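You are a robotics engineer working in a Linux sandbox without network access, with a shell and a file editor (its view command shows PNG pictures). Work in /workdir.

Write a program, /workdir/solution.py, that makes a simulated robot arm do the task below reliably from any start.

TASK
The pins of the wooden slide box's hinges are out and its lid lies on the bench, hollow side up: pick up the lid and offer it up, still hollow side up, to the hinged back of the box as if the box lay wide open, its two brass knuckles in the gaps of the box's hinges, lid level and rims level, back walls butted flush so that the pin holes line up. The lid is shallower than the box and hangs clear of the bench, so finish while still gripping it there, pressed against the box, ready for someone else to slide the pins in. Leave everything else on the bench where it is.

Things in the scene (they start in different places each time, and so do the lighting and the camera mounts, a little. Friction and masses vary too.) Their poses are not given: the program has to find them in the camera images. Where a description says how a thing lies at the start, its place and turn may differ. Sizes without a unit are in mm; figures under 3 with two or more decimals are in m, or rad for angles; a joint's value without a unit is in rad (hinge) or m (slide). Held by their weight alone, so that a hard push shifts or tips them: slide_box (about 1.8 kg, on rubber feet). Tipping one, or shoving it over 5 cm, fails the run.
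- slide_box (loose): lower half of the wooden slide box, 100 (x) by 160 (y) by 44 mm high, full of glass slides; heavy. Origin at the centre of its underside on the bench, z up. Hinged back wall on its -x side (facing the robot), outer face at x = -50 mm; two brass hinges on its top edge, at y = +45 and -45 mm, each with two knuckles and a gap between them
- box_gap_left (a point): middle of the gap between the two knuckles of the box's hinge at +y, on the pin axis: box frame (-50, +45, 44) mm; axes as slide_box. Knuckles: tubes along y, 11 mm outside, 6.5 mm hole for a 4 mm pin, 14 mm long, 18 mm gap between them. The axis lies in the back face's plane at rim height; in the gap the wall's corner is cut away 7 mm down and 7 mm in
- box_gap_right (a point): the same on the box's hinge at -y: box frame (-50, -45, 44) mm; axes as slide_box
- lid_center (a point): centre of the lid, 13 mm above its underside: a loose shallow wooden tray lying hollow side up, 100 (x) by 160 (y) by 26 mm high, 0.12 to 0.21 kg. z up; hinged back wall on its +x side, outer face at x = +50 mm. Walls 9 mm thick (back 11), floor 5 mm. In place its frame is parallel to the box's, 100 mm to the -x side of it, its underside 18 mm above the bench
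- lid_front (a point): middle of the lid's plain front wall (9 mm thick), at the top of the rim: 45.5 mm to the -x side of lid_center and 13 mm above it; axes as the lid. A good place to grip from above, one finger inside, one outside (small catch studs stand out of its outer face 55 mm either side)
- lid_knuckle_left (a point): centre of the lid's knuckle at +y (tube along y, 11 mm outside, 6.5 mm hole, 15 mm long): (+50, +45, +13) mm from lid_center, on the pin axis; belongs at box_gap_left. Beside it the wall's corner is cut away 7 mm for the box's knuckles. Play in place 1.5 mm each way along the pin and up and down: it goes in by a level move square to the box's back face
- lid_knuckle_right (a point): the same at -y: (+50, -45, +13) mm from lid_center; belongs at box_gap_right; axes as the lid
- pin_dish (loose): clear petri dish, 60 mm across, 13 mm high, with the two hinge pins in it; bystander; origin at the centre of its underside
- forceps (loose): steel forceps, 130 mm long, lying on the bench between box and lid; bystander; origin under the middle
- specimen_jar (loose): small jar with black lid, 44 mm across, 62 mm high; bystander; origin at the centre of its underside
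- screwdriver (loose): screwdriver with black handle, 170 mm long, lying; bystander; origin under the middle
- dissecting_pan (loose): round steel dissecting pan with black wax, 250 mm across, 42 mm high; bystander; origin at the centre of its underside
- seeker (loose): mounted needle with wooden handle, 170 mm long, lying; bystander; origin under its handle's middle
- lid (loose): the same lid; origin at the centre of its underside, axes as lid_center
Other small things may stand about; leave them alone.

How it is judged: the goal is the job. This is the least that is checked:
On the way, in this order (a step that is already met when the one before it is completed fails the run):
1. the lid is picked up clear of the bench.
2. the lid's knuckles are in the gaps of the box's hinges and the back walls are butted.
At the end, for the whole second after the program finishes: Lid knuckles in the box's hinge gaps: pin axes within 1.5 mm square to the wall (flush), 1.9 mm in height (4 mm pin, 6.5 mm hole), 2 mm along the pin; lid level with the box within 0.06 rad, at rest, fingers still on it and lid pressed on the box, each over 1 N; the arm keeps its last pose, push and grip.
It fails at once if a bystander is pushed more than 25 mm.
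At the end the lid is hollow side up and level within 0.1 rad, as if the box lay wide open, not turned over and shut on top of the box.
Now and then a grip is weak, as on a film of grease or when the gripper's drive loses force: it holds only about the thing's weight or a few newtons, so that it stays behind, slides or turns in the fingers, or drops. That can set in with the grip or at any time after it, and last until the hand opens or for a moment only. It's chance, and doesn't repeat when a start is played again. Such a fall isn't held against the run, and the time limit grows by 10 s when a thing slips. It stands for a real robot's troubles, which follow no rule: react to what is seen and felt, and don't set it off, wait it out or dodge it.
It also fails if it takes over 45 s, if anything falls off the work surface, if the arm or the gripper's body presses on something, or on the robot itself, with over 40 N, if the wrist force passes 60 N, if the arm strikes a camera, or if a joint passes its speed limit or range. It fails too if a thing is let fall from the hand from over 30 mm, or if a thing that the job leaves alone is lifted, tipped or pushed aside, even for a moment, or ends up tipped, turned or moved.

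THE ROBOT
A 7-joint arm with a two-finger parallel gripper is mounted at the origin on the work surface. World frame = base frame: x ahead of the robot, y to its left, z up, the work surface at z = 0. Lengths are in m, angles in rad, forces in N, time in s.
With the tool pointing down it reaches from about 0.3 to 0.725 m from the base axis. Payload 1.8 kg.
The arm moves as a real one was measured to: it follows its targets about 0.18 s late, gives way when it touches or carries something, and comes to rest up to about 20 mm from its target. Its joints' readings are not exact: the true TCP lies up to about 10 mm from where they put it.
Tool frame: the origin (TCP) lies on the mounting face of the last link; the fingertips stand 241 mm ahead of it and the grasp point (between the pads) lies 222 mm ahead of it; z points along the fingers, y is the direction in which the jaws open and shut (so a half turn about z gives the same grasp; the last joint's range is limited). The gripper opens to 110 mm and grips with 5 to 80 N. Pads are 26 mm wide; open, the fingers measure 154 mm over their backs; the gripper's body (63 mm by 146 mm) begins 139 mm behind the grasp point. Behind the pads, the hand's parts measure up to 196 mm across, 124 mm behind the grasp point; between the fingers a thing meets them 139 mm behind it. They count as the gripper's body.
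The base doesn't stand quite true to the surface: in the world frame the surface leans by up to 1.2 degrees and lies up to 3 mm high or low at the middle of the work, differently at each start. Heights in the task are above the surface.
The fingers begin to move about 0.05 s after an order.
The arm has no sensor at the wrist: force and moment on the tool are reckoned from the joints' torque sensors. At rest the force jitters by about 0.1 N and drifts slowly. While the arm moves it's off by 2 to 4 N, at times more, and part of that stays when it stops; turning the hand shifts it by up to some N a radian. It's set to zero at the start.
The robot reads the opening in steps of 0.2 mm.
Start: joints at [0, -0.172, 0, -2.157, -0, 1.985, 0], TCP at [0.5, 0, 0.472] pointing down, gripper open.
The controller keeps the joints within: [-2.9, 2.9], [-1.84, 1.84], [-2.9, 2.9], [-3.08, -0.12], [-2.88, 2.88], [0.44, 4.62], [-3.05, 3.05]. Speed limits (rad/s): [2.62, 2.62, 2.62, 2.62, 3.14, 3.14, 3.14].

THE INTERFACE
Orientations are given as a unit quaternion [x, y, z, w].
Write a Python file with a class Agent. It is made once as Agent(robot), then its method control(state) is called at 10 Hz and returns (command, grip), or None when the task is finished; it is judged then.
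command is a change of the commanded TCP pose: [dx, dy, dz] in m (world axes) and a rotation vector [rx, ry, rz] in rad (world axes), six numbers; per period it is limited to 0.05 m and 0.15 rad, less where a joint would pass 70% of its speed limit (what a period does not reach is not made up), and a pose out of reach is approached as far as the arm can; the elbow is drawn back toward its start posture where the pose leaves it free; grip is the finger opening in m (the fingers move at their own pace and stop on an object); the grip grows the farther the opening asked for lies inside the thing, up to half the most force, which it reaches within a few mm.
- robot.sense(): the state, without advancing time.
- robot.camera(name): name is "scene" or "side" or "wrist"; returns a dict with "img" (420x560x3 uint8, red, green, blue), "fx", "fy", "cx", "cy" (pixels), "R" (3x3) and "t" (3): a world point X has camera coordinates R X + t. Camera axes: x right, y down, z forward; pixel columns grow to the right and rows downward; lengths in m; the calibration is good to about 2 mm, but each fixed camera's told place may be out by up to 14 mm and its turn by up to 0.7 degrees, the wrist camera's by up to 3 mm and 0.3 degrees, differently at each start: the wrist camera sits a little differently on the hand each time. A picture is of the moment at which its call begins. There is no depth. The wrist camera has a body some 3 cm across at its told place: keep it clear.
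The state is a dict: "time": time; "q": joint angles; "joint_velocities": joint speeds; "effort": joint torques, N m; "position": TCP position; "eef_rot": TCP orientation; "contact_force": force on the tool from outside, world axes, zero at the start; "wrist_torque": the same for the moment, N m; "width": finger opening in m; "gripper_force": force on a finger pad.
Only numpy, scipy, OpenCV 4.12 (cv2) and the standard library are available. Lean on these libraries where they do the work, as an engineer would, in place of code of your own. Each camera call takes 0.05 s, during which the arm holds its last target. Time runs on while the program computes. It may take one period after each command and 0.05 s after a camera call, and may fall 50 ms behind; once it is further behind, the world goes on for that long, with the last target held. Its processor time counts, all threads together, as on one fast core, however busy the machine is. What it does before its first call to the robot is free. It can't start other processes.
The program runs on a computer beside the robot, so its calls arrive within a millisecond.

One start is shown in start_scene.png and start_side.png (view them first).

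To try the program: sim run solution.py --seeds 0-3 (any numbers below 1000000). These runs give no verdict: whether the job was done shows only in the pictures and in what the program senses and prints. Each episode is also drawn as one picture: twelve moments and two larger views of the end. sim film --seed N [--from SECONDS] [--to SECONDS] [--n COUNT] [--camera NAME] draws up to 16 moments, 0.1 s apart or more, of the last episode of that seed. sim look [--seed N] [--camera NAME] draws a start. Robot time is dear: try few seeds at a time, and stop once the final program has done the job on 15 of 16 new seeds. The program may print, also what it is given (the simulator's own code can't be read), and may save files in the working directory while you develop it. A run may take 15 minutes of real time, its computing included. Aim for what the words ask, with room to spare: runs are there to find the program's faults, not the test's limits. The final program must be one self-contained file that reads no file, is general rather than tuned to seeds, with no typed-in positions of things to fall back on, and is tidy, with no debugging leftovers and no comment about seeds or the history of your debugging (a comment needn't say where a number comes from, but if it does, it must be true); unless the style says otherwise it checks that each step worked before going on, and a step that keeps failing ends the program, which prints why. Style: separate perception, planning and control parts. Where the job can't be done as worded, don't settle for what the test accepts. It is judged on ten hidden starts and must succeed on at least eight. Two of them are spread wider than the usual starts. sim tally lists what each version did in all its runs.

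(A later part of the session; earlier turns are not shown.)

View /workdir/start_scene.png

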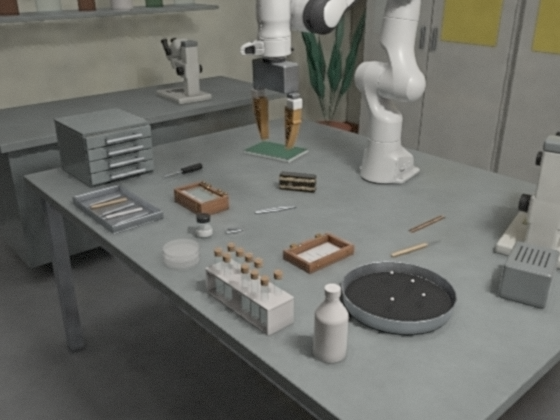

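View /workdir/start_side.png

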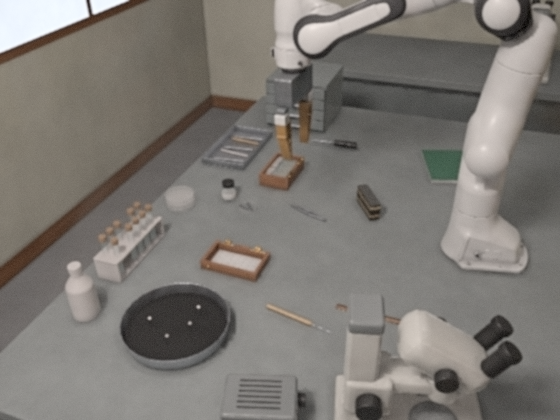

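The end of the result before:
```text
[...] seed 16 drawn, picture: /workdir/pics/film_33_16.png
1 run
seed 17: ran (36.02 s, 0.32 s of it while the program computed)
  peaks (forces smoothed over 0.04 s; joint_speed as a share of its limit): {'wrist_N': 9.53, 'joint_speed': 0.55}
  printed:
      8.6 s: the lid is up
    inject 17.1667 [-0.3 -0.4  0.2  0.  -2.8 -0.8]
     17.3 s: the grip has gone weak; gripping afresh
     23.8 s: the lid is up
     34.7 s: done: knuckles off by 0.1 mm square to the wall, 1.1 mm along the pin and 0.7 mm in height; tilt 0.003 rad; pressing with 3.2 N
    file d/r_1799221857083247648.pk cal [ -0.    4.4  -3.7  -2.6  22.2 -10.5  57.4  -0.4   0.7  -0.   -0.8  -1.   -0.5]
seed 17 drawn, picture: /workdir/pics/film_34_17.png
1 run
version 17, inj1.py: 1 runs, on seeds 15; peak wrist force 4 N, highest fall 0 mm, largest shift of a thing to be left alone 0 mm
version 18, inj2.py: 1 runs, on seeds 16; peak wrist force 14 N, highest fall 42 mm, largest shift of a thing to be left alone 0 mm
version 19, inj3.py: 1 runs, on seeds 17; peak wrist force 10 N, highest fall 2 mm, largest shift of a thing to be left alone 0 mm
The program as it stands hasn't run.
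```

```bash
cd /workdir && python3 dv.py -2 0 12.7 | awk 'NR%2==0' | cut -c1-110; echo; python3 dv.py -2 15 23.4 | cut -c1-110 | awk 'NR%2==0'; echo;  python3 dv.py -1 20 35 | cut -c1-95,135-230
```

View /workdir/pics/film_33_16.png

```text
 0.10 survey/move            e[ -9.5   0.5 -22.    2.7   3.4 -10.4] F[ 0.2  0.  -0.2]
 0.30 survey/move            e[-28.4   1.5 -65.7   7.8   8.8 -32.4] F[-1.6  0.8 -1.2]
 0.50 survey/move            e[-38.3   1.3 -82.6   9.2  10.  -40.2] F[-1.3 -0.4 -0.9]
 0.70 survey/move            e[-26.1   0.8 -47.    8.1  -3.8 -24.5] F[-1.1  0.3  1.7]
 0.90 survey/move            e[ -8.5  -0.3  -5.7   4.3 -15.1  -8.3] F[-1.1 -0.   0.4]
 1.10 survey/move           l34/0.61 l37/0.70 e[  1.5  -9.    2.3   2.1 -11.7 -20.4] F[-0.2 -1.6  1. ]
 1.52 survey/move            e[ 10.7 -47.2  -2.    1.2  -2.8 -87.5] F[-1.1 -2.3  0.5]
 1.72 survey/move            e[  20.6  -89.8   -0.9    1.5   -2.4 -161.9] F[-0.4 -3.5 -1.3]
 1.92 survey/move            e[  23.   -95.3   -0.2    0.9   -1.3 -172.7] F[ 2.2 -2.5 -0.1]
 2.12 survey/move            e[  14.2  -59.8    0.2    0.8   -3.1 -111.1] F[ 2.1 -0.1  1.9]
 2.32 survey/move            e[ -0.9 -14.9   0.2   1.   -3.3 -35.3] F[2.5 3.6 0.8]
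 2.52 survey/move           l62/0.75 l30/0.37 e[-2.1  9.9 -0.3  2.1 -4.5  9.2] F[ 0.2 -0.4 -0.1]
 2.88 survey/move            e[ 1.9 46.8 -1.3  0.4 -3.4 78.1] F[ 2.8  1.7 -1.3]
 3.08 survey/move            e[  4.7  90.   -1.   -3.2  -1.3 159.1] F[-0.3  2.   0.8]
 3.27 survey/move            e[  6.9 101.3   0.1  -6.4   3.2 183.9] F[ 2.4 -0.2  0.7]
 3.48 survey/move            e[  6.1  96.9   1.4  -1.7   3.7 175.7] F[-0.7 -1.1  1.4]
 3.67 survey/move            e[  4.2  95.6   1.5   0.1  -2.  173. ] F[-0.4 -1.6  1.8]
 3.88 survey/move            e[  0.3  93.3   0.9  -3.4  -6.3 169.5] F[-0.3  0.2  1.9]
 4.08 survey/move            e[ -3.6  65.5   0.6  -5.8  -8.1 122.3] F[-1.1 -1.  -1.1]
 4.28 survey/move            e[-3.6 18.9 -1.1 -8.2 -4.5 41.9] F[-2.6 -1.   1.1]
 4.47 spect_box/inspect/movel11/0.31 l10/0.26 e[-3.4 -1.3  3.7 -7.  -1.5 33.8] F[-3.2 -2.2 -0.8]
 5.05 spect_box/inspect/move e[-10.7   8.1  36.1  -5.9  -1.6 176.9] F[-2.2 -0.9 -0.4]
 5.25 spect_box/inspect/move e[-20.6  17.4  72.1  -9.1  -6.4 340.3] F[-3.   0.7  3.2]
 5.45 spect_box/inspect/move e[-24.   20.9  82.5 -10.9  -4.8 402.5] F[-4.7 -0.8  0.7]
 5.65 spect_box/inspect/move e[-26.4  22.1  78.4  -9.1   6.3 413.9] F[-3.1  0.4 -0.2]
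 5.85 spect_box/inspect/move e[-24.3  18.8  58.5  -7.3  14.9 323. ] F[-6.   3.6  0.2]
 6.05 spect_box/inspect/move e[-16.5   9.   20.9  -8.4  20.9 146.4] F[-6.1  2.9 -0.7]
 6.25 spect_box/inspect/move e[ -7.1  -0.2  -4.  -13.2  19.1  30.5] F[-6.1  2.5 -0.5]
 6.58 spect_lid/inspect/move e[  5.9 -26.7  -2.  -14.3   6.9 -61.5] F[-5.1  5.   0.1]
 6.78 spect_lid/inspect/move e[  20.2  -71.3   -0.4   -6.8    4.2 -179.5] F[-6.   0.9  0.7]
 6.97 spect_lid/inspect/move e[  31.1 -102.9   -0.1   -7.6    6.3 -253.1] F[-4.6  0.8  0.2]
 7.17 spect_lid/inspect/move e[  36.5 -101.8    0.8   -4.8    8.1 -267.3] F[-5.   1.  -0.7]
 7.38 spect_lid/inspect/move e[  35.3  -94.     2.5   -2.1    8.4 -266.2] F[-6.1  1.7  0.4]
 7.58 spect_lid/inspect/move e[  31.7  -92.4    3.4   -0.8    7.5 -266.2] F[-3.8 -0.4  0.1]
 7.78 spect_lid/inspect/move e[  29.5  -93.3    3.8   -2.5    3.5 -265.8] F[-2.5 -0.2  0.2]
 7.97 spect_lid/inspect/move e[  27.9  -93.4    4.1   -2.    -1.4 -265.9] F[-4.2 -1.5  0.6]
 8.18 spect_lid/inspect/move e[  23.   -82.8    4.7   -0.7   -5.1 -237.1] F[-2.3 -1.3  0.2]
 8.38 spect_lid/inspect/move e[   8.6  -46.     3.9    4.3   -7.4 -142.1] F[-3.7 -1.7 -1.5]
 8.57 spect_lid/inspect/move e[ -1.2  -7.2   2.    3.6  -6.9 -39.1] F[-3.3  0.2 -0. ]
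 8.78 pick_up/move          l102/0.97 e[-4.   7.4  5.3  1.8 -5.3 -9.2] F[-0.1 -1.1  1.1]
 9.09 pick_up/move           e[-12.9  27.9  27.2   3.5  -4.   -6.9] F[-0.3  0.2 -0.7]
 9.29 pick_up/move           e[-13.9  31.6  33.    2.8  -9.6  -5.9] F[-0.9  0.   2.4]
 9.49 pick_up/move           e[-3.5  6.4  9.2 -1.5 -6.7 -8. ] F[-2.  -1.8 -0.3]
 9.74 pick_up               l68/0.94 e[ 0.  -2.7 14.5 -3.8 -0.7 -7.7] F[-2.5 -0.7  0.9]
10.04 pick_up               l71/0.96 e[ 0.8 -0.6 27.4  0.1 -8.4 -4.7] F[-2.  -0.5  0.3]
10.34 pick_up               l66/0.94 e[ 0.1 -1.8 22.7  0.9 -2.8 -2.8] F[-0.7  0.5  0.9]
10.64 pick_up               l74/0.94 e[ 0.1 -2.1  3.7 -1.  -1.8 -3.7] F[ 0.  -1.7  2. ]
10.94 pick_up                e[ 0.3 -1.5 -0.6 -0.6 -1.  -3.1] F[-2.5  0.3  1.7]
11.14 pick_up                e[ 0.8 -1.1 -0.2 -0.5 -1.8 -2.7] F[-1.6  0.2 -1.2]
11.44 carry/move_lid        l69/0.92 rel[ -87.2  646.8  -18.5    2.6   13.3 1481.3] held[0.  0.9 0.6 9.6 1.6 2
11.74 carry/move_lid        l70/0.93 l70/0.93 rel[ -85.8  647.   -11.2   -7.1   14.  1481.5] held[ 0.1  0.9 -0
12.09 carry/move_lid        l70/0.93 rel[ -86.1  646.7   -4.2   -6.2   11.2 1477.6] held[ 0.1  0.9 -0.4 11.1  
12.39 carry/move_lid        l70/0.93 rel[ -84.3  646.3   25.6   -6.3    9.8 1476.3] held[ 0.1  0.9 -0.4 10.6  

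15.19 let_go/put_down        rel[-37.4 115.8  56.7 -16.  -12.7 282.6] held[ 0.2  0.9 -0.2  8.1 12.5  1.4] box[
15.44 let_go/put_down        rel[-34.2  79.   59.4 -20.6 -15.3 206.6] held[ 0.2  0.9 -0.2  8.1 12.5  1.4] box[
15.64 let_go/put_down        rel[-34.1 109.2  57.9 -19.  -10.4 272.4] held[ 0.2  0.9 -0.2  8.1 12.5  1.4] box[
15.84 let_go/put_down        rel[-36.2 130.4  60.5 -17.5 -13.4 306.9] held[ 0.2  0.9 -0.2  8.1 12.5  1.4] box[
16.04 let_go/put_down        rel[-40.6 129.3  60.8 -10.3  -7.8 311.2] held[ 0.2  0.9 -0.2  8.1 12.5  1.4] box[
16.24 let_go/put_down        rel[-41.8 126.1  60.6  -7.7  -6.7 310.3] held[ 0.2  0.9 -0.2  8.1 12.5  1.4] box[
16.44 let_go/put_down        rel[-41.  126.8  52.1  -7.   -8.  310.8] held[ 0.2  0.9 -0.2  8.1 12.5  1.4] box[
16.64 let_go/put_down        rel[-42.  127.5  37.8  -6.9  -5.3 310.8] held[ 0.2  0.9 -0.2  8.1 12.5  1.4] box[
16.84 let_go/put_down        rel[-42.3 127.1  25.2  -7.4  -4.2 310.3] held[ 0.2  0.9 -0.2  8.1 12.5  1.4] box[
17.04 let_go/put_down        rel[-42.3 126.9  13.7  -8.   -4.2 310. ] held[ 0.2  0.9 -0.2  8.1 12.5  1.4] box[
17.24 let_go/put_down        rel[-42.3 127.    2.   -8.2  -4.1 310.1] held[ 0.2  0.9 -0.2  8.1 12.5  1.4] box[
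17.44 let_go/put_down        rel[-40.1 126.7   0.2  -9.4  -9.3 310.4] held[ 0.2  0.9 -0.2  8.1 12.5  1.4] box[
17.64 let_go                 e[  2.5  -0.6  17.1  -8.7 -10.6  -3.5] F[-6.5  2.7  9.2]
17.84 let_go                 e[  6.3  -0.5  17.1 -11.3 -19.   -1.8] F[-6.   1.9 10.1]
18.04 let_go/move            e[  4.5  -0.3  -6.7  -7.6 -13.2  -1.1] F[-5.6  2.   9.7]
18.24 let_go/move            e[  0.5   0.4 -43.3   1.6   2.9  -0.3] F[-4.1  1.4 -1.8]
18.44 let_go/move            e[ -0.5   2.  -34.6   9.   13.8   2.4] F[-4.3  4.1 -1.1]
18.64 inspect_lid/move       e[-11.2 -19.5 -12.7  -6.3 -11.6   3.3] F[-5.1  2.5  2.6]
18.84 inspect_lid/move       e[-25.1 -32.5 -13.  -14.  -19.4   0.9] F[-5.8  0.5 -1.6]
19.04 inspect_lid/move       e[-11.2 -11.8  -2.7 -10.4  -7.    0.3] F[-3.8  2.3 -0.8]
19.24 pick_up/move          l82/0.85 l54/0.55 e[ 3.3  6.1  7.7 -9.3 -5.4 -0.6] F[-5.9  2.5 -0.1]
19.56 pick_up/move           e[ 18.5  32.5  23.3  -7.6  -1.9 -13.5] F[-3.4  2.8  1.2]
19.76 pick_up/move           e[ 26.2  44.9  31.2  -6.4  -4.5 -17.8] F[-4.3  1.6  1.1]
19.96 pick_up/move           e[ 11.3  20.7  15.9  -4.2  -3.4 -13. ] F[-4.5  3.1 -0.2]
20.16 pick_up               l64/0.89 e[-2.3  1.   9.7 -2.1  2.2 -8.8] F[-6.3  1.1  0.7]
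20.46 pick_up               l70/0.93 e[-1.3 -0.9 26.7 -2.2 -3.9 -6.9] F[-4.6  1.   2.1]
20.76 pick_up               l70/0.99 e[-1.9  0.  28.2 -3.9 -4.4 -6.1] F[-6.4  2.2  0.2]
21.06 pick_up               l75/0.97 e[-2.   0.2 13.9 -4.7 -2.2 -3.3] F[-6.2  2.1  1. ]
21.36 pick_up               l80/0.94 e[-1.9  0.8  1.6 -1.2  5.5  0.4] F[-4.8  1.9  1.6]
21.61 pick_up                e[-0.3  0.7  1.7 -2.7  2.   1.6] F[-5.1  1.6  0.4]
21.81 carry/move_lid        l69/0.91 l67/0.88 rel[-41.8 105.6 -17.8   4.   15.  345.7] held[ 0.2 -0.8 -1.5  7.
22.16 carry/move_lid        l71/0.93 rel[-41.1 105.5 -16.5   2.7  20.8 345.6] held[ 0.3 -0.8 -2.2  8.4 10.7  0
22.51 carry/move_lid        l72/0.96 rel[-40.7 105.9  -6.   -3.9  12.7 343.5] held[ 0.2 -0.8 -2.5  8.3 12.5 -0
22.81 carry/move_lid        l70/0.95 rel[-42.2 106.2  10.3  -2.5  14.1 340.9] held[ 0.2 -0.8 -2.4  6.6 13.8 -0
23.11 carry/move_lid        l66/0.90 l69/0.95 rel[-38.6 104.5  52.5  -7.2   0.3 340.6] held[ 0.2 -0.8 -2.3  4.

20.02 pick_up/move          l96/0.91 l71/0.68 e[ 5.8  6.7  4.6  3.1 -3.1  2.7] F[ 2.2 -2.3  1.5
20.17 pick_up/move           e[15.4 14.3 12.5 -2.4 -0.7 -4.4] F[ 1.4 -1.4  1.8]
20.27 pick_up/move           e[ 26.7  23.9  23.6  -8.4  -0.1 -12.1] F[ 3.  -0.8  2.5]
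20.37 pick_up/move           e[ 35.   30.9  30.5 -13.6  -1.6 -14.9] F[4.4 1.  3.5]
20.47 pick_up/move           e[ 34.1  30.5  27.7 -13.3  -1.3 -13.1] F[ 5.4 -1.   0.5]
20.57 pick_up/move           e[24.8 22.  16.6 -9.6  1.2 -8.3] F[3.7 0.1 3. ]
20.67 pick_up/move           e[13.3 10.9  4.6 -6.5  5.  -4.2] F[ 3.6 -1.8 -0.4]
20.77 pick_up               l65/0.90 e[ 4.6  2.6  5.1 -5.2  8.3 -1.8] F[ 5.2 -1.5  0.3]
20.92 pick_up               l65/0.92 e[-0.3 -1.  13.3 -4.2  7.7 -0. ] F[ 2.  -0.7  1.9]
21.07 pick_up               l65/0.92 e[ 0.6 -1.  23.2 -1.2  0.5 -0. ] F[4.6 0.1 2.1]
21.22 pick_up               l65/0.92 e[ 0.3 -1.3 27.2  1.2 -3.  -0.2] F[ 3.4 -3.2  2.7]
21.37 pick_up               l64/0.91 e[-0.  -1.7 25.8  3.2 -2.  -0.3] F[ 5.1 -0.1  3.5]
21.52 pick_up               l75/0.96 e[-0.1 -2.2 21.3  3.9 -0.1  0.3] F[ 2.6 -0.9  3.1]
21.67 pick_up               l74/0.93 e[ 0.1 -2.3 10.7  0.   1.  -0.2] F[ 3.2 -1.9  1.8]
21.82 pick_up               l71/0.89 e[-0.  -1.6  2.1 -1.3  1.8  0.1] F[ 5.6 -1.8  0.8]
21.97 pick_up                e[-0.3 -1.2 -2.2 -1.5  3.1  0.6] F[ 4.2 -2.1  0. ]
22.07 pick_up                e[-0.2 -1.2 -2.3 -1.4  2.8  0.6] F[ 4.2 -1.6  1.4]
22.17 pick_up                e[-0.1 -1.2 -2.2 -1.4  2.6  0.6] F[ 3.7 -1.5  1. ]
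22.27 carry/move_lid        l68/0.94 l68/0.94 rel[ -9.    1.9 -18.5  -1.3   6.7  27.1] held[ 0..   0.6  2.  -0.5 -1.5] F[ 3.8 -0.5  1.1] g40
22.47 carry/move_lid        l69/0.96 rel[ -9.    1.9 -18.4  -1.1   7.   27.2] held[ 0.3  1.1  22.  -0.5 -1.5] F[ 3.8 -0.8  0.8] g40
22.62 carry/move_lid        l69/0.96 rel[ -8.9   2.4 -16.8   0.2   8.1  27.9] held[ 0.4  1.1  12.  -0.5 -1.5] F[ 4.4 -0.5  0.7] g40
22.77 carry/move_lid        l69/0.96 rel[-10.8   3.2 -13.1   1.1   8.1  30.5] held[ 0.4  1.1  12.  -0.5 -1.5] F[ 4.  -0.4  0.3] g40
22.92 carry/move_lid        l68/0.94 l68/0.94 rel[-13.3   3.4  -8.8   0.3   5.4  32.4] held[ 0..   0.6  2.  -0.5 -1.5] F[ 3.2 -2.6  0.4] g40
23.12 carry/move_lid        l67/0.93 rel[-15.    2.7  -7.8  -1.6   4.9  32.2] held[ 0.4  1.1  12.  -0.5 -1.5] F[ 3.6 -2.4  0.2] g40
23.27 carry/move_lid        l68/0.94 rel[-15.3   2.7  -5.1  -1.7   4.2  32.3] held[ 0.4  1.1  12.  -0.5 -1.5] F[ 5.3 -0.6 -0.5] g40
23.42 carry/move_lid        l68/0.94 rel[-15.4   2.9   5.   -1.6   7.4  32.7] held[ 0.4  1.   12.  -0.5 -1.5] F[ 4.4  1.3 -1.8] g40
23.57 carry/move_lid        l69/0.96 rel[-12.8   4.3  24.1  -1.1   6.4  33.1] held[ 0.4  1.   12.  -0.5 -1.5] F[ 4.3 -1.6 -0.7] g40
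23.72 carry/move_lid        l71/0.96 l72/0.96 rel[-10.5   5.6  48.6   1.2   0.4  33.7] held[ 0..   0.6  2.  -0.5 -1.5] F[ 4.5 -1.5 -0.7] g40
23.92 carry/move_lid        l72/0.96 rel[-10.8   5.6  55.6   2.5  -1.9  33.7] held[ 0.5  1.   12.  -0.5 -1.5] F[ 2.9 -1.6  2. ] g40
24.07 carry/move_lid        l66/0.90 rel[-16.2   3.1  54.    0.2   1.1  19.9] held[ 0.5  1.   12.  -0.5 -1.5] F[ 4.  -1.3  0.8] g40
24.22 carry/move_lid        l67/0.93 b39/0.91 rel[-30.1  -0.9  50.8  -4.6   6.2   2.5] held[ 0..7  0.1  3.1 -0.2 -0.6] F[ 3.9 -1.9  1.9] g40
24.47 carry/move_lid        l68/0.94 b37/0.90 rel[-31.6  -1.3  52.2  -4.7   4.4   0.5] held[ 0..7 -0.   3.7 -0.5 -0.1] F[ 3.7 -2.6 -0.6] g40
24.62 carry/move_lid        l68/0.94 b39/0.89 rel[-28.8  -0.4  52.9  -2.1   2.1   1.4] held[ 0..7  0.2  2.7 -1.3 -1.1] F[ 5.1 -1.8  0. ] g40
24.77 carry/move_lid        l68/0.94 b28/0.85 rel[-21.2   0.8  53.8  -0.5  -2.6  -0.4] held[ 0..7 -0.1  2.5 -0.7 -0.2] F[ 5.   0.8 -0.1] g40
24.92 carry/move_lid        b14/0.45 b7/0.24 rel[-13.3   1.1  52.7   1.5  -3.8  -1.9] held[ 0.56 -0.1  1.4 -0.6  0.5] F[ 3.9 -0.7  0.2] g40
25.07 mate/line_up          b5/0.16 b6/0.22 rel[-2.9  1.  49.8  1.7 -3.2  0.1] held[ 0.5  1.    0.1 -0.3 -1. ] F[ 3.2  0.7 -0.2] g40
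25.27 mate/line_up          b5/0.15 b4/0.16 rel[-1.4  1.5 48.6  1.7 -2.2 -1. ] held[ 0.5  1.    0.2 -0.3  0.6] F[5.  0.  1.6] g40
25.42 mate/line_up          l69/0.92 b25/0.74 rel[-2.   1.3 47.8  0.9 -0.8 -2.9] held[ 0.5  1. 3  0.2 -0.2  2.5] F[ 5.5 -0.6  0.3] g40
25.57 mate/line_up          b8/0.24 b7/0.24 rel[-8.7  0.3 44.5 -0.6  3.2 -1.3] held[ 0.5  1.    0.8 -0.7  0.7] F[ 3.7 -0.3  1.4] g40
25.72 mate/line_up          l72/0.96 b29/0.91 rel[-12.   -0.5  41.5  -0.5   0.1  -1.1] held[ 0..8  0.3  1.2  0.   0.4] F[ 1.9 -2.   0.6] g40
25.87 mate/line_up          l69/0.96 b28/0.88 rel[-13.   -0.6  39.2   0.4  -0.1  -0.8] held[ 0..9  0.5  0.9 -0.9  0.3] F[ 2.5 -2.4 -0.5] g40
26.02 mate/line_up          l69/0.96 b29/0.88 rel[-12.   -0.2  37.1   0.5  -2.5   0.4] held[ 0..9  0.6  0.7 -0.7 -0.7] F[ 3.6 -2.3 -0.1] g40
26.17 mate/line_up          l67/0.93 b29/0.88 rel[-10.3   0.4  34.2   0.5  -3.3  -0.1] held[ 0..9  0.5  0.9 -0.7 -0.3] F[ 3.5 -1.7  1.6] g40
26.32 mate/line_up          l67/0.93 b28/0.85 rel[-9.2  0.7 31.   1.2 -2.3  0.1] held[ 0.5  1. 7  0.6 -0.4 -0.3] F[ 4.5 -1.  -2.3] g40
26.47 mate/line_up          l70/0.97 b29/0.88 rel[-8.7  1.  28.2  0.8 -1.5  0.6] held[ 0.5  1. 6  1.1 -0.8 -0.4] F[ 4.1  0.4 -1.2] g40
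26.62 mate/line_up          l68/0.94 b28/0.88 rel[-8.4  0.8 25.3  1.1 -1.1  0.2] held[ 0.5  1. 6  0.7 -0.6 -0.3] F[ 4.2 -1.3  1.2] g40
26.77 mate/line_up          l67/0.93 b29/0.88 rel[-8.   0.5 22.5  0.2 -1.4 -1.3] held[ 0.5  1. 6  0.7 -0.7  0.3] F[ 4.1 -1.7  1.5] g40
26.92 mate/line_up          l67/0.93 b32/0.91 rel[-7.8  0.3 19.4 -1.9 -1.4 -2. ] held[ 0.5  1. 6  1.8 -0.9 -0. ] F[ 5.  -0.3  0.3] g40
27.07 mate/line_up          l67/0.93 b35/0.90 rel[-7.8  0.2 16.4 -2.6 -1.1 -0.8] held[ 0.5  1. 6  2.2 -0.8 -0.6] F[ 3.6 -1.1  0.6] g40
27.22 mate/line_up          l70/0.97 b36/0.92 rel[-8.   0.2 13.6 -2.3 -1.1  1.8] held[ 0.4  1. 6  1.8 -1.2 -1.4] F[ 3.6 -1.8  0.6] g40
27.37 mate/line_up          l67/0.93 b39/0.93 rel[-8.1  0.2 11.3 -3.1 -0.8  2.3] held[ 0.4  1. 6  2.5 -0.9 -1.3] F[ 4.5 -0.4 -0.2] g40
27.52 mate/line_up          l69/0.96 b38/0.93 rel[-8.1  0.2 10.3 -4.1 -0.9  2.2] held[ 0.4  1.16  2.4 -1.1 -1.6] F[ 4.2 -1.   0.3] g40
27.72 mate/line_up          l67/0.93 b38/0.93 rel[-8.2  0.3 10.4 -4.1 -0.4  1.5] held[ 0.4  1.15  2.9 -1.2 -1.4] F[ 3.9 -0.5  0.3] g40
27.87 mate/line_up          l66/0.92 b37/0.90 rel[-8.   0.5  9.5 -0.7 -1.5  1.7] held[ 0.4  1.16  1.6 -1.  -1.9] F[ 3.9 -1.1  1.9] g40
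28.02 mate/line_up          l67/0.93 b37/0.93 rel[-8.2  0.6  6.2  1.5 -2.4  1.7] held[ 0.4  1. 6  1.6 -0.8 -1.9] F[ 3.7 -2.1  0.9] g40
28.17 mate/line_up          l69/0.96 b34/0.92 rel[-8.6  0.1  2.8  1.  -0.4  1.6] held[ 0.4  1. 6  1.9 -0.5 -2.2] F[2.1 0.  0.3] g40
28.32 mate/line_up          l70/0.97 b37/0.93 rel[-8.3 -0.6  0.8 -0.1 -0.6 -0.3] held[ 0.4  1.15  2.2 -0.3 -1.6] F[ 2.8 -2.   0.9] g40
28.47 mate/line_up          l67/0.93 b37/0.93 rel[-8.2 -1.2 -0.5 -0.1 -0.5 -1.8] held[ 0.4  1. 5  1.9 -0.4 -1.2] F[ 3.  -0.4 -0.2] g40
28.62 mate/line_up          l68/0.94 b37/0.93 rel[-8.1 -1.2 -0.6  0.4 -0.5 -1.9] held[ 0.4  1. 6  1.6 -0.5 -1.1] F[ 2.8  0.5 -0. ] g40
28.77 mate/line_up          l70/0.97 b38/0.95 rel[-7.8 -1.1 -0.2  0.1 -1.5 -2. ] held[ 0.4  1. 5  2.1 -0.4 -1. ] F[ 3.5  0.8 -0. ] g40
28.92 mate/line_up          l68/0.94 b37/0.93 rel[-7.5 -1.  -0.   0.6 -1.6 -1.8] held[ 0.4  1. 5  1.9 -0.6 -1.1] F[ 3.3  0.3 -0.8] g40
29.07 mate/line_up          l70/0.97 b37/0.93 rel[-7.3 -0.9  0.   1.  -1.7 -1.6] held[ 0.4  1. 6  1.5 -0.6 -1.3] F[ 4.  -0.2 -0.1] g40
29.22 mate/line_up          l68/0.94 b35/0.88 rel[-7.3 -0.9  0.   0.9 -1.9 -1.1] held[ 0.4  1. 6  1.5 -0.6 -1.9] F[ 4.1 -0.1 -0.3] g40
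29.37 mate/line_up          l69/0.96 b37/0.93 rel[-7.3 -0.9 -0.   0.9 -1.5 -1. ] held[ 0.4  1. 6  1.5 -0.7 -1.9] F[ 4.1 -0.2 -0.2] g40
29.52 mate/line_up          l68/0.94 b38/0.95 rel[-7.3 -0.9 -0.   1.4 -1.7 -0.4] held[ 0.4  1. 7  1.4 -0.7 -2.3] F[ 4.2 -0.3 -0. ] g40
29.67 mate/line_up          l69/0.96 b36/0.90 rel[-7.3 -0.9  0.   1.1 -1.9 -0.6] held[ 0.4  1. 6  1.6 -0.6 -2.2] F[ 4.4 -0.4  0.1] g40
29.82 mate/line_up          l67/0.93 b37/0.93 rel[-7.2 -0.9  0.   1.3 -1.8 -0.7] held[ 0.4  1. 7  1.3 -0.6 -2.2] F[ 4.4 -0.5  0. ] g40
29.97 mate/line_up          l70/0.97 b38/0.95 rel[-7.2 -0.9  0.   1.4 -1.4 -0.6] held[ 0.4  1. 7  1.1 -0.7 -2.2] F[ 4.1 -1.1  0. ] g40
30.12 mate/line_up          l69/0.96 b37/0.93 rel[-7.3 -0.9  0.   1.2 -1.4 -0.9] held[ 0.4  1. 7  1.2 -0.6 -2. ] F[ 4.  -0.5  0.4] g40
30.27 mate/line_up          l71/0.99 b37/0.93 rel[-7.4 -0.9  0.   0.2 -1.1 -1.6] held[ 0.4  1.16  1.7 -0.6 -1.3] F[ 3.5 -0.8  0.3] g40
30.42 mate/line_up          l69/0.96 b38/0.95 rel[-7.6 -1.   0.1 -0.8 -0.6 -1.8] held[ 0.4  1.15  2.5 -0.7 -1.2] F[ 4.2 -0.5  0.7] g40
30.57 mate/line_up          l67/0.93 b38/0.95 rel[-7.6 -1.   0.1 -0.9 -0.4 -1.8] held[ 0.4  1. 5  2.7 -0.7 -1.2] F[ 4.1 -0.4  0.9] g40
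30.72 mate/line_up          l68/0.94 b38/0.95 rel[-7.6 -1.   0.1 -0.9 -0.2 -1.8] held[ 0.4  1.15  2.7 -0.7 -1.1] F[ 4.  -0.6  0.8] g40
30.87 mate/line_up          l69/0.96 b38/0.95 rel[-7.6 -1.   0.1 -0.6 -0.4 -1.6] held[ 0.4  1. 4  2.6 -0.8 -1.2] F[ 4.3 -0.8  0.7] g40
31.02 mate/line_up          l67/0.93 b38/0.95 rel[-7.6 -1.   0.1 -0.8 -0.4 -1.3] held[ 0.4  1.15  2.5 -1.  -1.3] F[ 4.3 -1.   0.4] g40
31.17 mate/line_up          l68/0.94 b37/0.93 rel[-7.6 -1.   0.1 -0.5 -0.8 -1.3] held[ 0.4  1. 5  2.4 -0.8 -1.4] F[ 4.4 -1.   0.2] g40
31.32 mate/line_up          l67/0.93 b38/0.95 rel[-7.6 -1.   0.  -0.4 -0.3 -1.3] held[ 0.4  1. 5  2.3 -1.  -1.4] F[ 4.2 -1.   0.3] g40
31.47 mate/line_up          l67/0.93 b38/0.95 rel[-7.6 -1.   0.  -0.1 -0.6 -1.2] held[ 0.4  1. 5  2.3 -0.9 -1.5] F[ 4.2 -1.   0.4] g40
31.62 mate/line_up          l70/0.97 b38/0.95 rel[-7.6 -1.   0.   0.3 -0.  -1.1] held[ 0.4  1. 5  2.1 -1.  -1.3] F[ 4.2 -1.1  0.4] g40
31.77 mate/line_up          l66/0.92 b37/0.93 rel[-7.6 -0.9 -0.   0.4 -0.2 -0.7] held[ 0.4  1. 6  1.8 -0.9 -1.8] F[ 3.8 -1.5  0.2] g40
31.92 mate/line_up          l68/0.94 b38/0.95 rel[-7.7 -0.4 -0.   0.8 -0.1  0.3] held[ 0.4  1. 6  1.6 -1.  -1.8] F[ 3.8 -2.   0.6] g40
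32.07 mate/line_up          l68/0.94 b37/0.93 rel[-7.9  0.1 -0.   1.4  0.1  1.3] held[ 0.4  1. 6  1.6 -0.6 -1.6] F[ 3.3 -2.1 -0.7] g40
32.22 mate/insert           l69/0.96 b38/0.95 rel[-7.9  0.5 -0.1  0.2 -0.1  1.6] held[ 0.4  1. 6  1.9 -0.7 -1.5] F[ 3.5 -1.9 -0.2] g40
32.42 mate/insert           l66/0.92 b37/0.93 rel[-8.   0.8 -0.1 -0.2 -0.3  1.9] held[ 0.4  1.16  2.  -0.5 -1.5] F[ 3.8 -2.2  0. ] g40
32.57 mate/insert           l69/0.96 b38/0.95 rel[-7.8  0.8  0.2  0.2 -0.4  2.2] held[ 0.4  1. 6  1.7 -0.6 -1.8] F[ 3.5 -2.5 -0.4] g40
32.72 mate/insert           l68/0.94 b37/0.93 rel[-6.8  1.2  0.9  1.1 -0.7  2.5] held[ 0.4  1. 6  1.3 -0.5 -2. ] F[ 4.8 -1.8 -0.6] g40
32.87 mate/insert           l71/0.99 b38/0.93 rel[-5.6  1.6  1.   1.4 -0.1  2.3] held[ 0.4  1. 7  0.9 -0.7 -2.2] F[ 5.1 -2.7 -0.9] g40
33.02 mate/insert           l71/0.99 b39/0.93 rel[-5.   1.6  0.4 -0.3  0.8  0.7] held[ 0.4  0.96  1.2 -0.5 -2. ] F[ 4.5 -3.2  0.2] g40
33.17 mate/insert           l70/0.97 b39/0.91 rel[-4.   1.6 -0.3 -0.2  1.  -0.8] held[ 0.4  0.87  0.7 -0.5 -1.6] F[ 3.1 -2.3 -0. ] g40
33.32 mate/insert           l69/0.96 b39/0.91 rel[-3.   1.5 -0.4 -1.2  0.7 -2.1] held[ 0.4  0.86  1.6 -0.4 -0.9] F[ 3.6 -2.6  1.2] g40
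33.47 mate/insert           l71/0.99 b37/0.90 rel[-1.7  1.5  0.1 -1.2  0.9 -1.6] held[ 0.4  0.96  1.8 -0.2 -0.9] F[ 3.8 -3.1  1.6] g40
33.62 mate/insert           l66/0.92 b37/0.90 rel[-0.1  1.4  0.8  1.   1.1  2. ] held[ 0.4  0.96  1.4 -1.  -1.6] F[ 3.7 -1.6 -0.2] g40
33.77 mate/insert           l67/0.93 b36/0.88 rel[0.1 1.4 0.7 0.9 1.4 2. ] held[ 0.4  0.9  1.5  -1.1 -1.6] F[ 2.1 -1.9  0.4] g40
33.92 mate/insert           l67/0.93 b36/0.88 rel[0.1 1.1 0.6 1.  1.6 1.2] held[ 0.4  0.9  1.5  -1.  -1.3] F[ 2.5 -1.5  0.2] g40
34.07 mate/insert           l66/0.92 b37/0.90 rel[0.1 1.  0.6 0.9 2.  0.7] held[ 0.4  0.9  1.5  -1.3 -0.9] F[ 2.  -1.5  0.4] g40
34.22 mate/insert           l69/0.96 b37/0.90 rel[0.1 1.1 0.6 0.6 1.9 0.7] held[ 0.4  0.9  1.5  -1.4 -0.9] F[ 1.2 -1.6  0.5] g40
34.37 mate/insert           l70/0.97 b37/0.90 rel[0.1 1.1 0.6 0.9 1.9 0.9] held[ 0.4  0.9  1.5  -1.4 -1. ] F[ 1.  -1.6  0.5] g40
34.52 mate/insert           l70/0.97 b37/0.90 rel[0.1 1.1 0.6 0.8 1.7 0.8] held[ 0.4  0.9  1.5  -1.4 -0.9] F[ 0.9 -1.5  0.5] g40
34.67                       l70/0.97 b38/0.93 rel[0.1 1.1 0.6 1.3 2.2 0.4] held[ 0.4  0.9  1.5  -1.4 -0.4] F[ 1.  -1.5  0.5] g40
```

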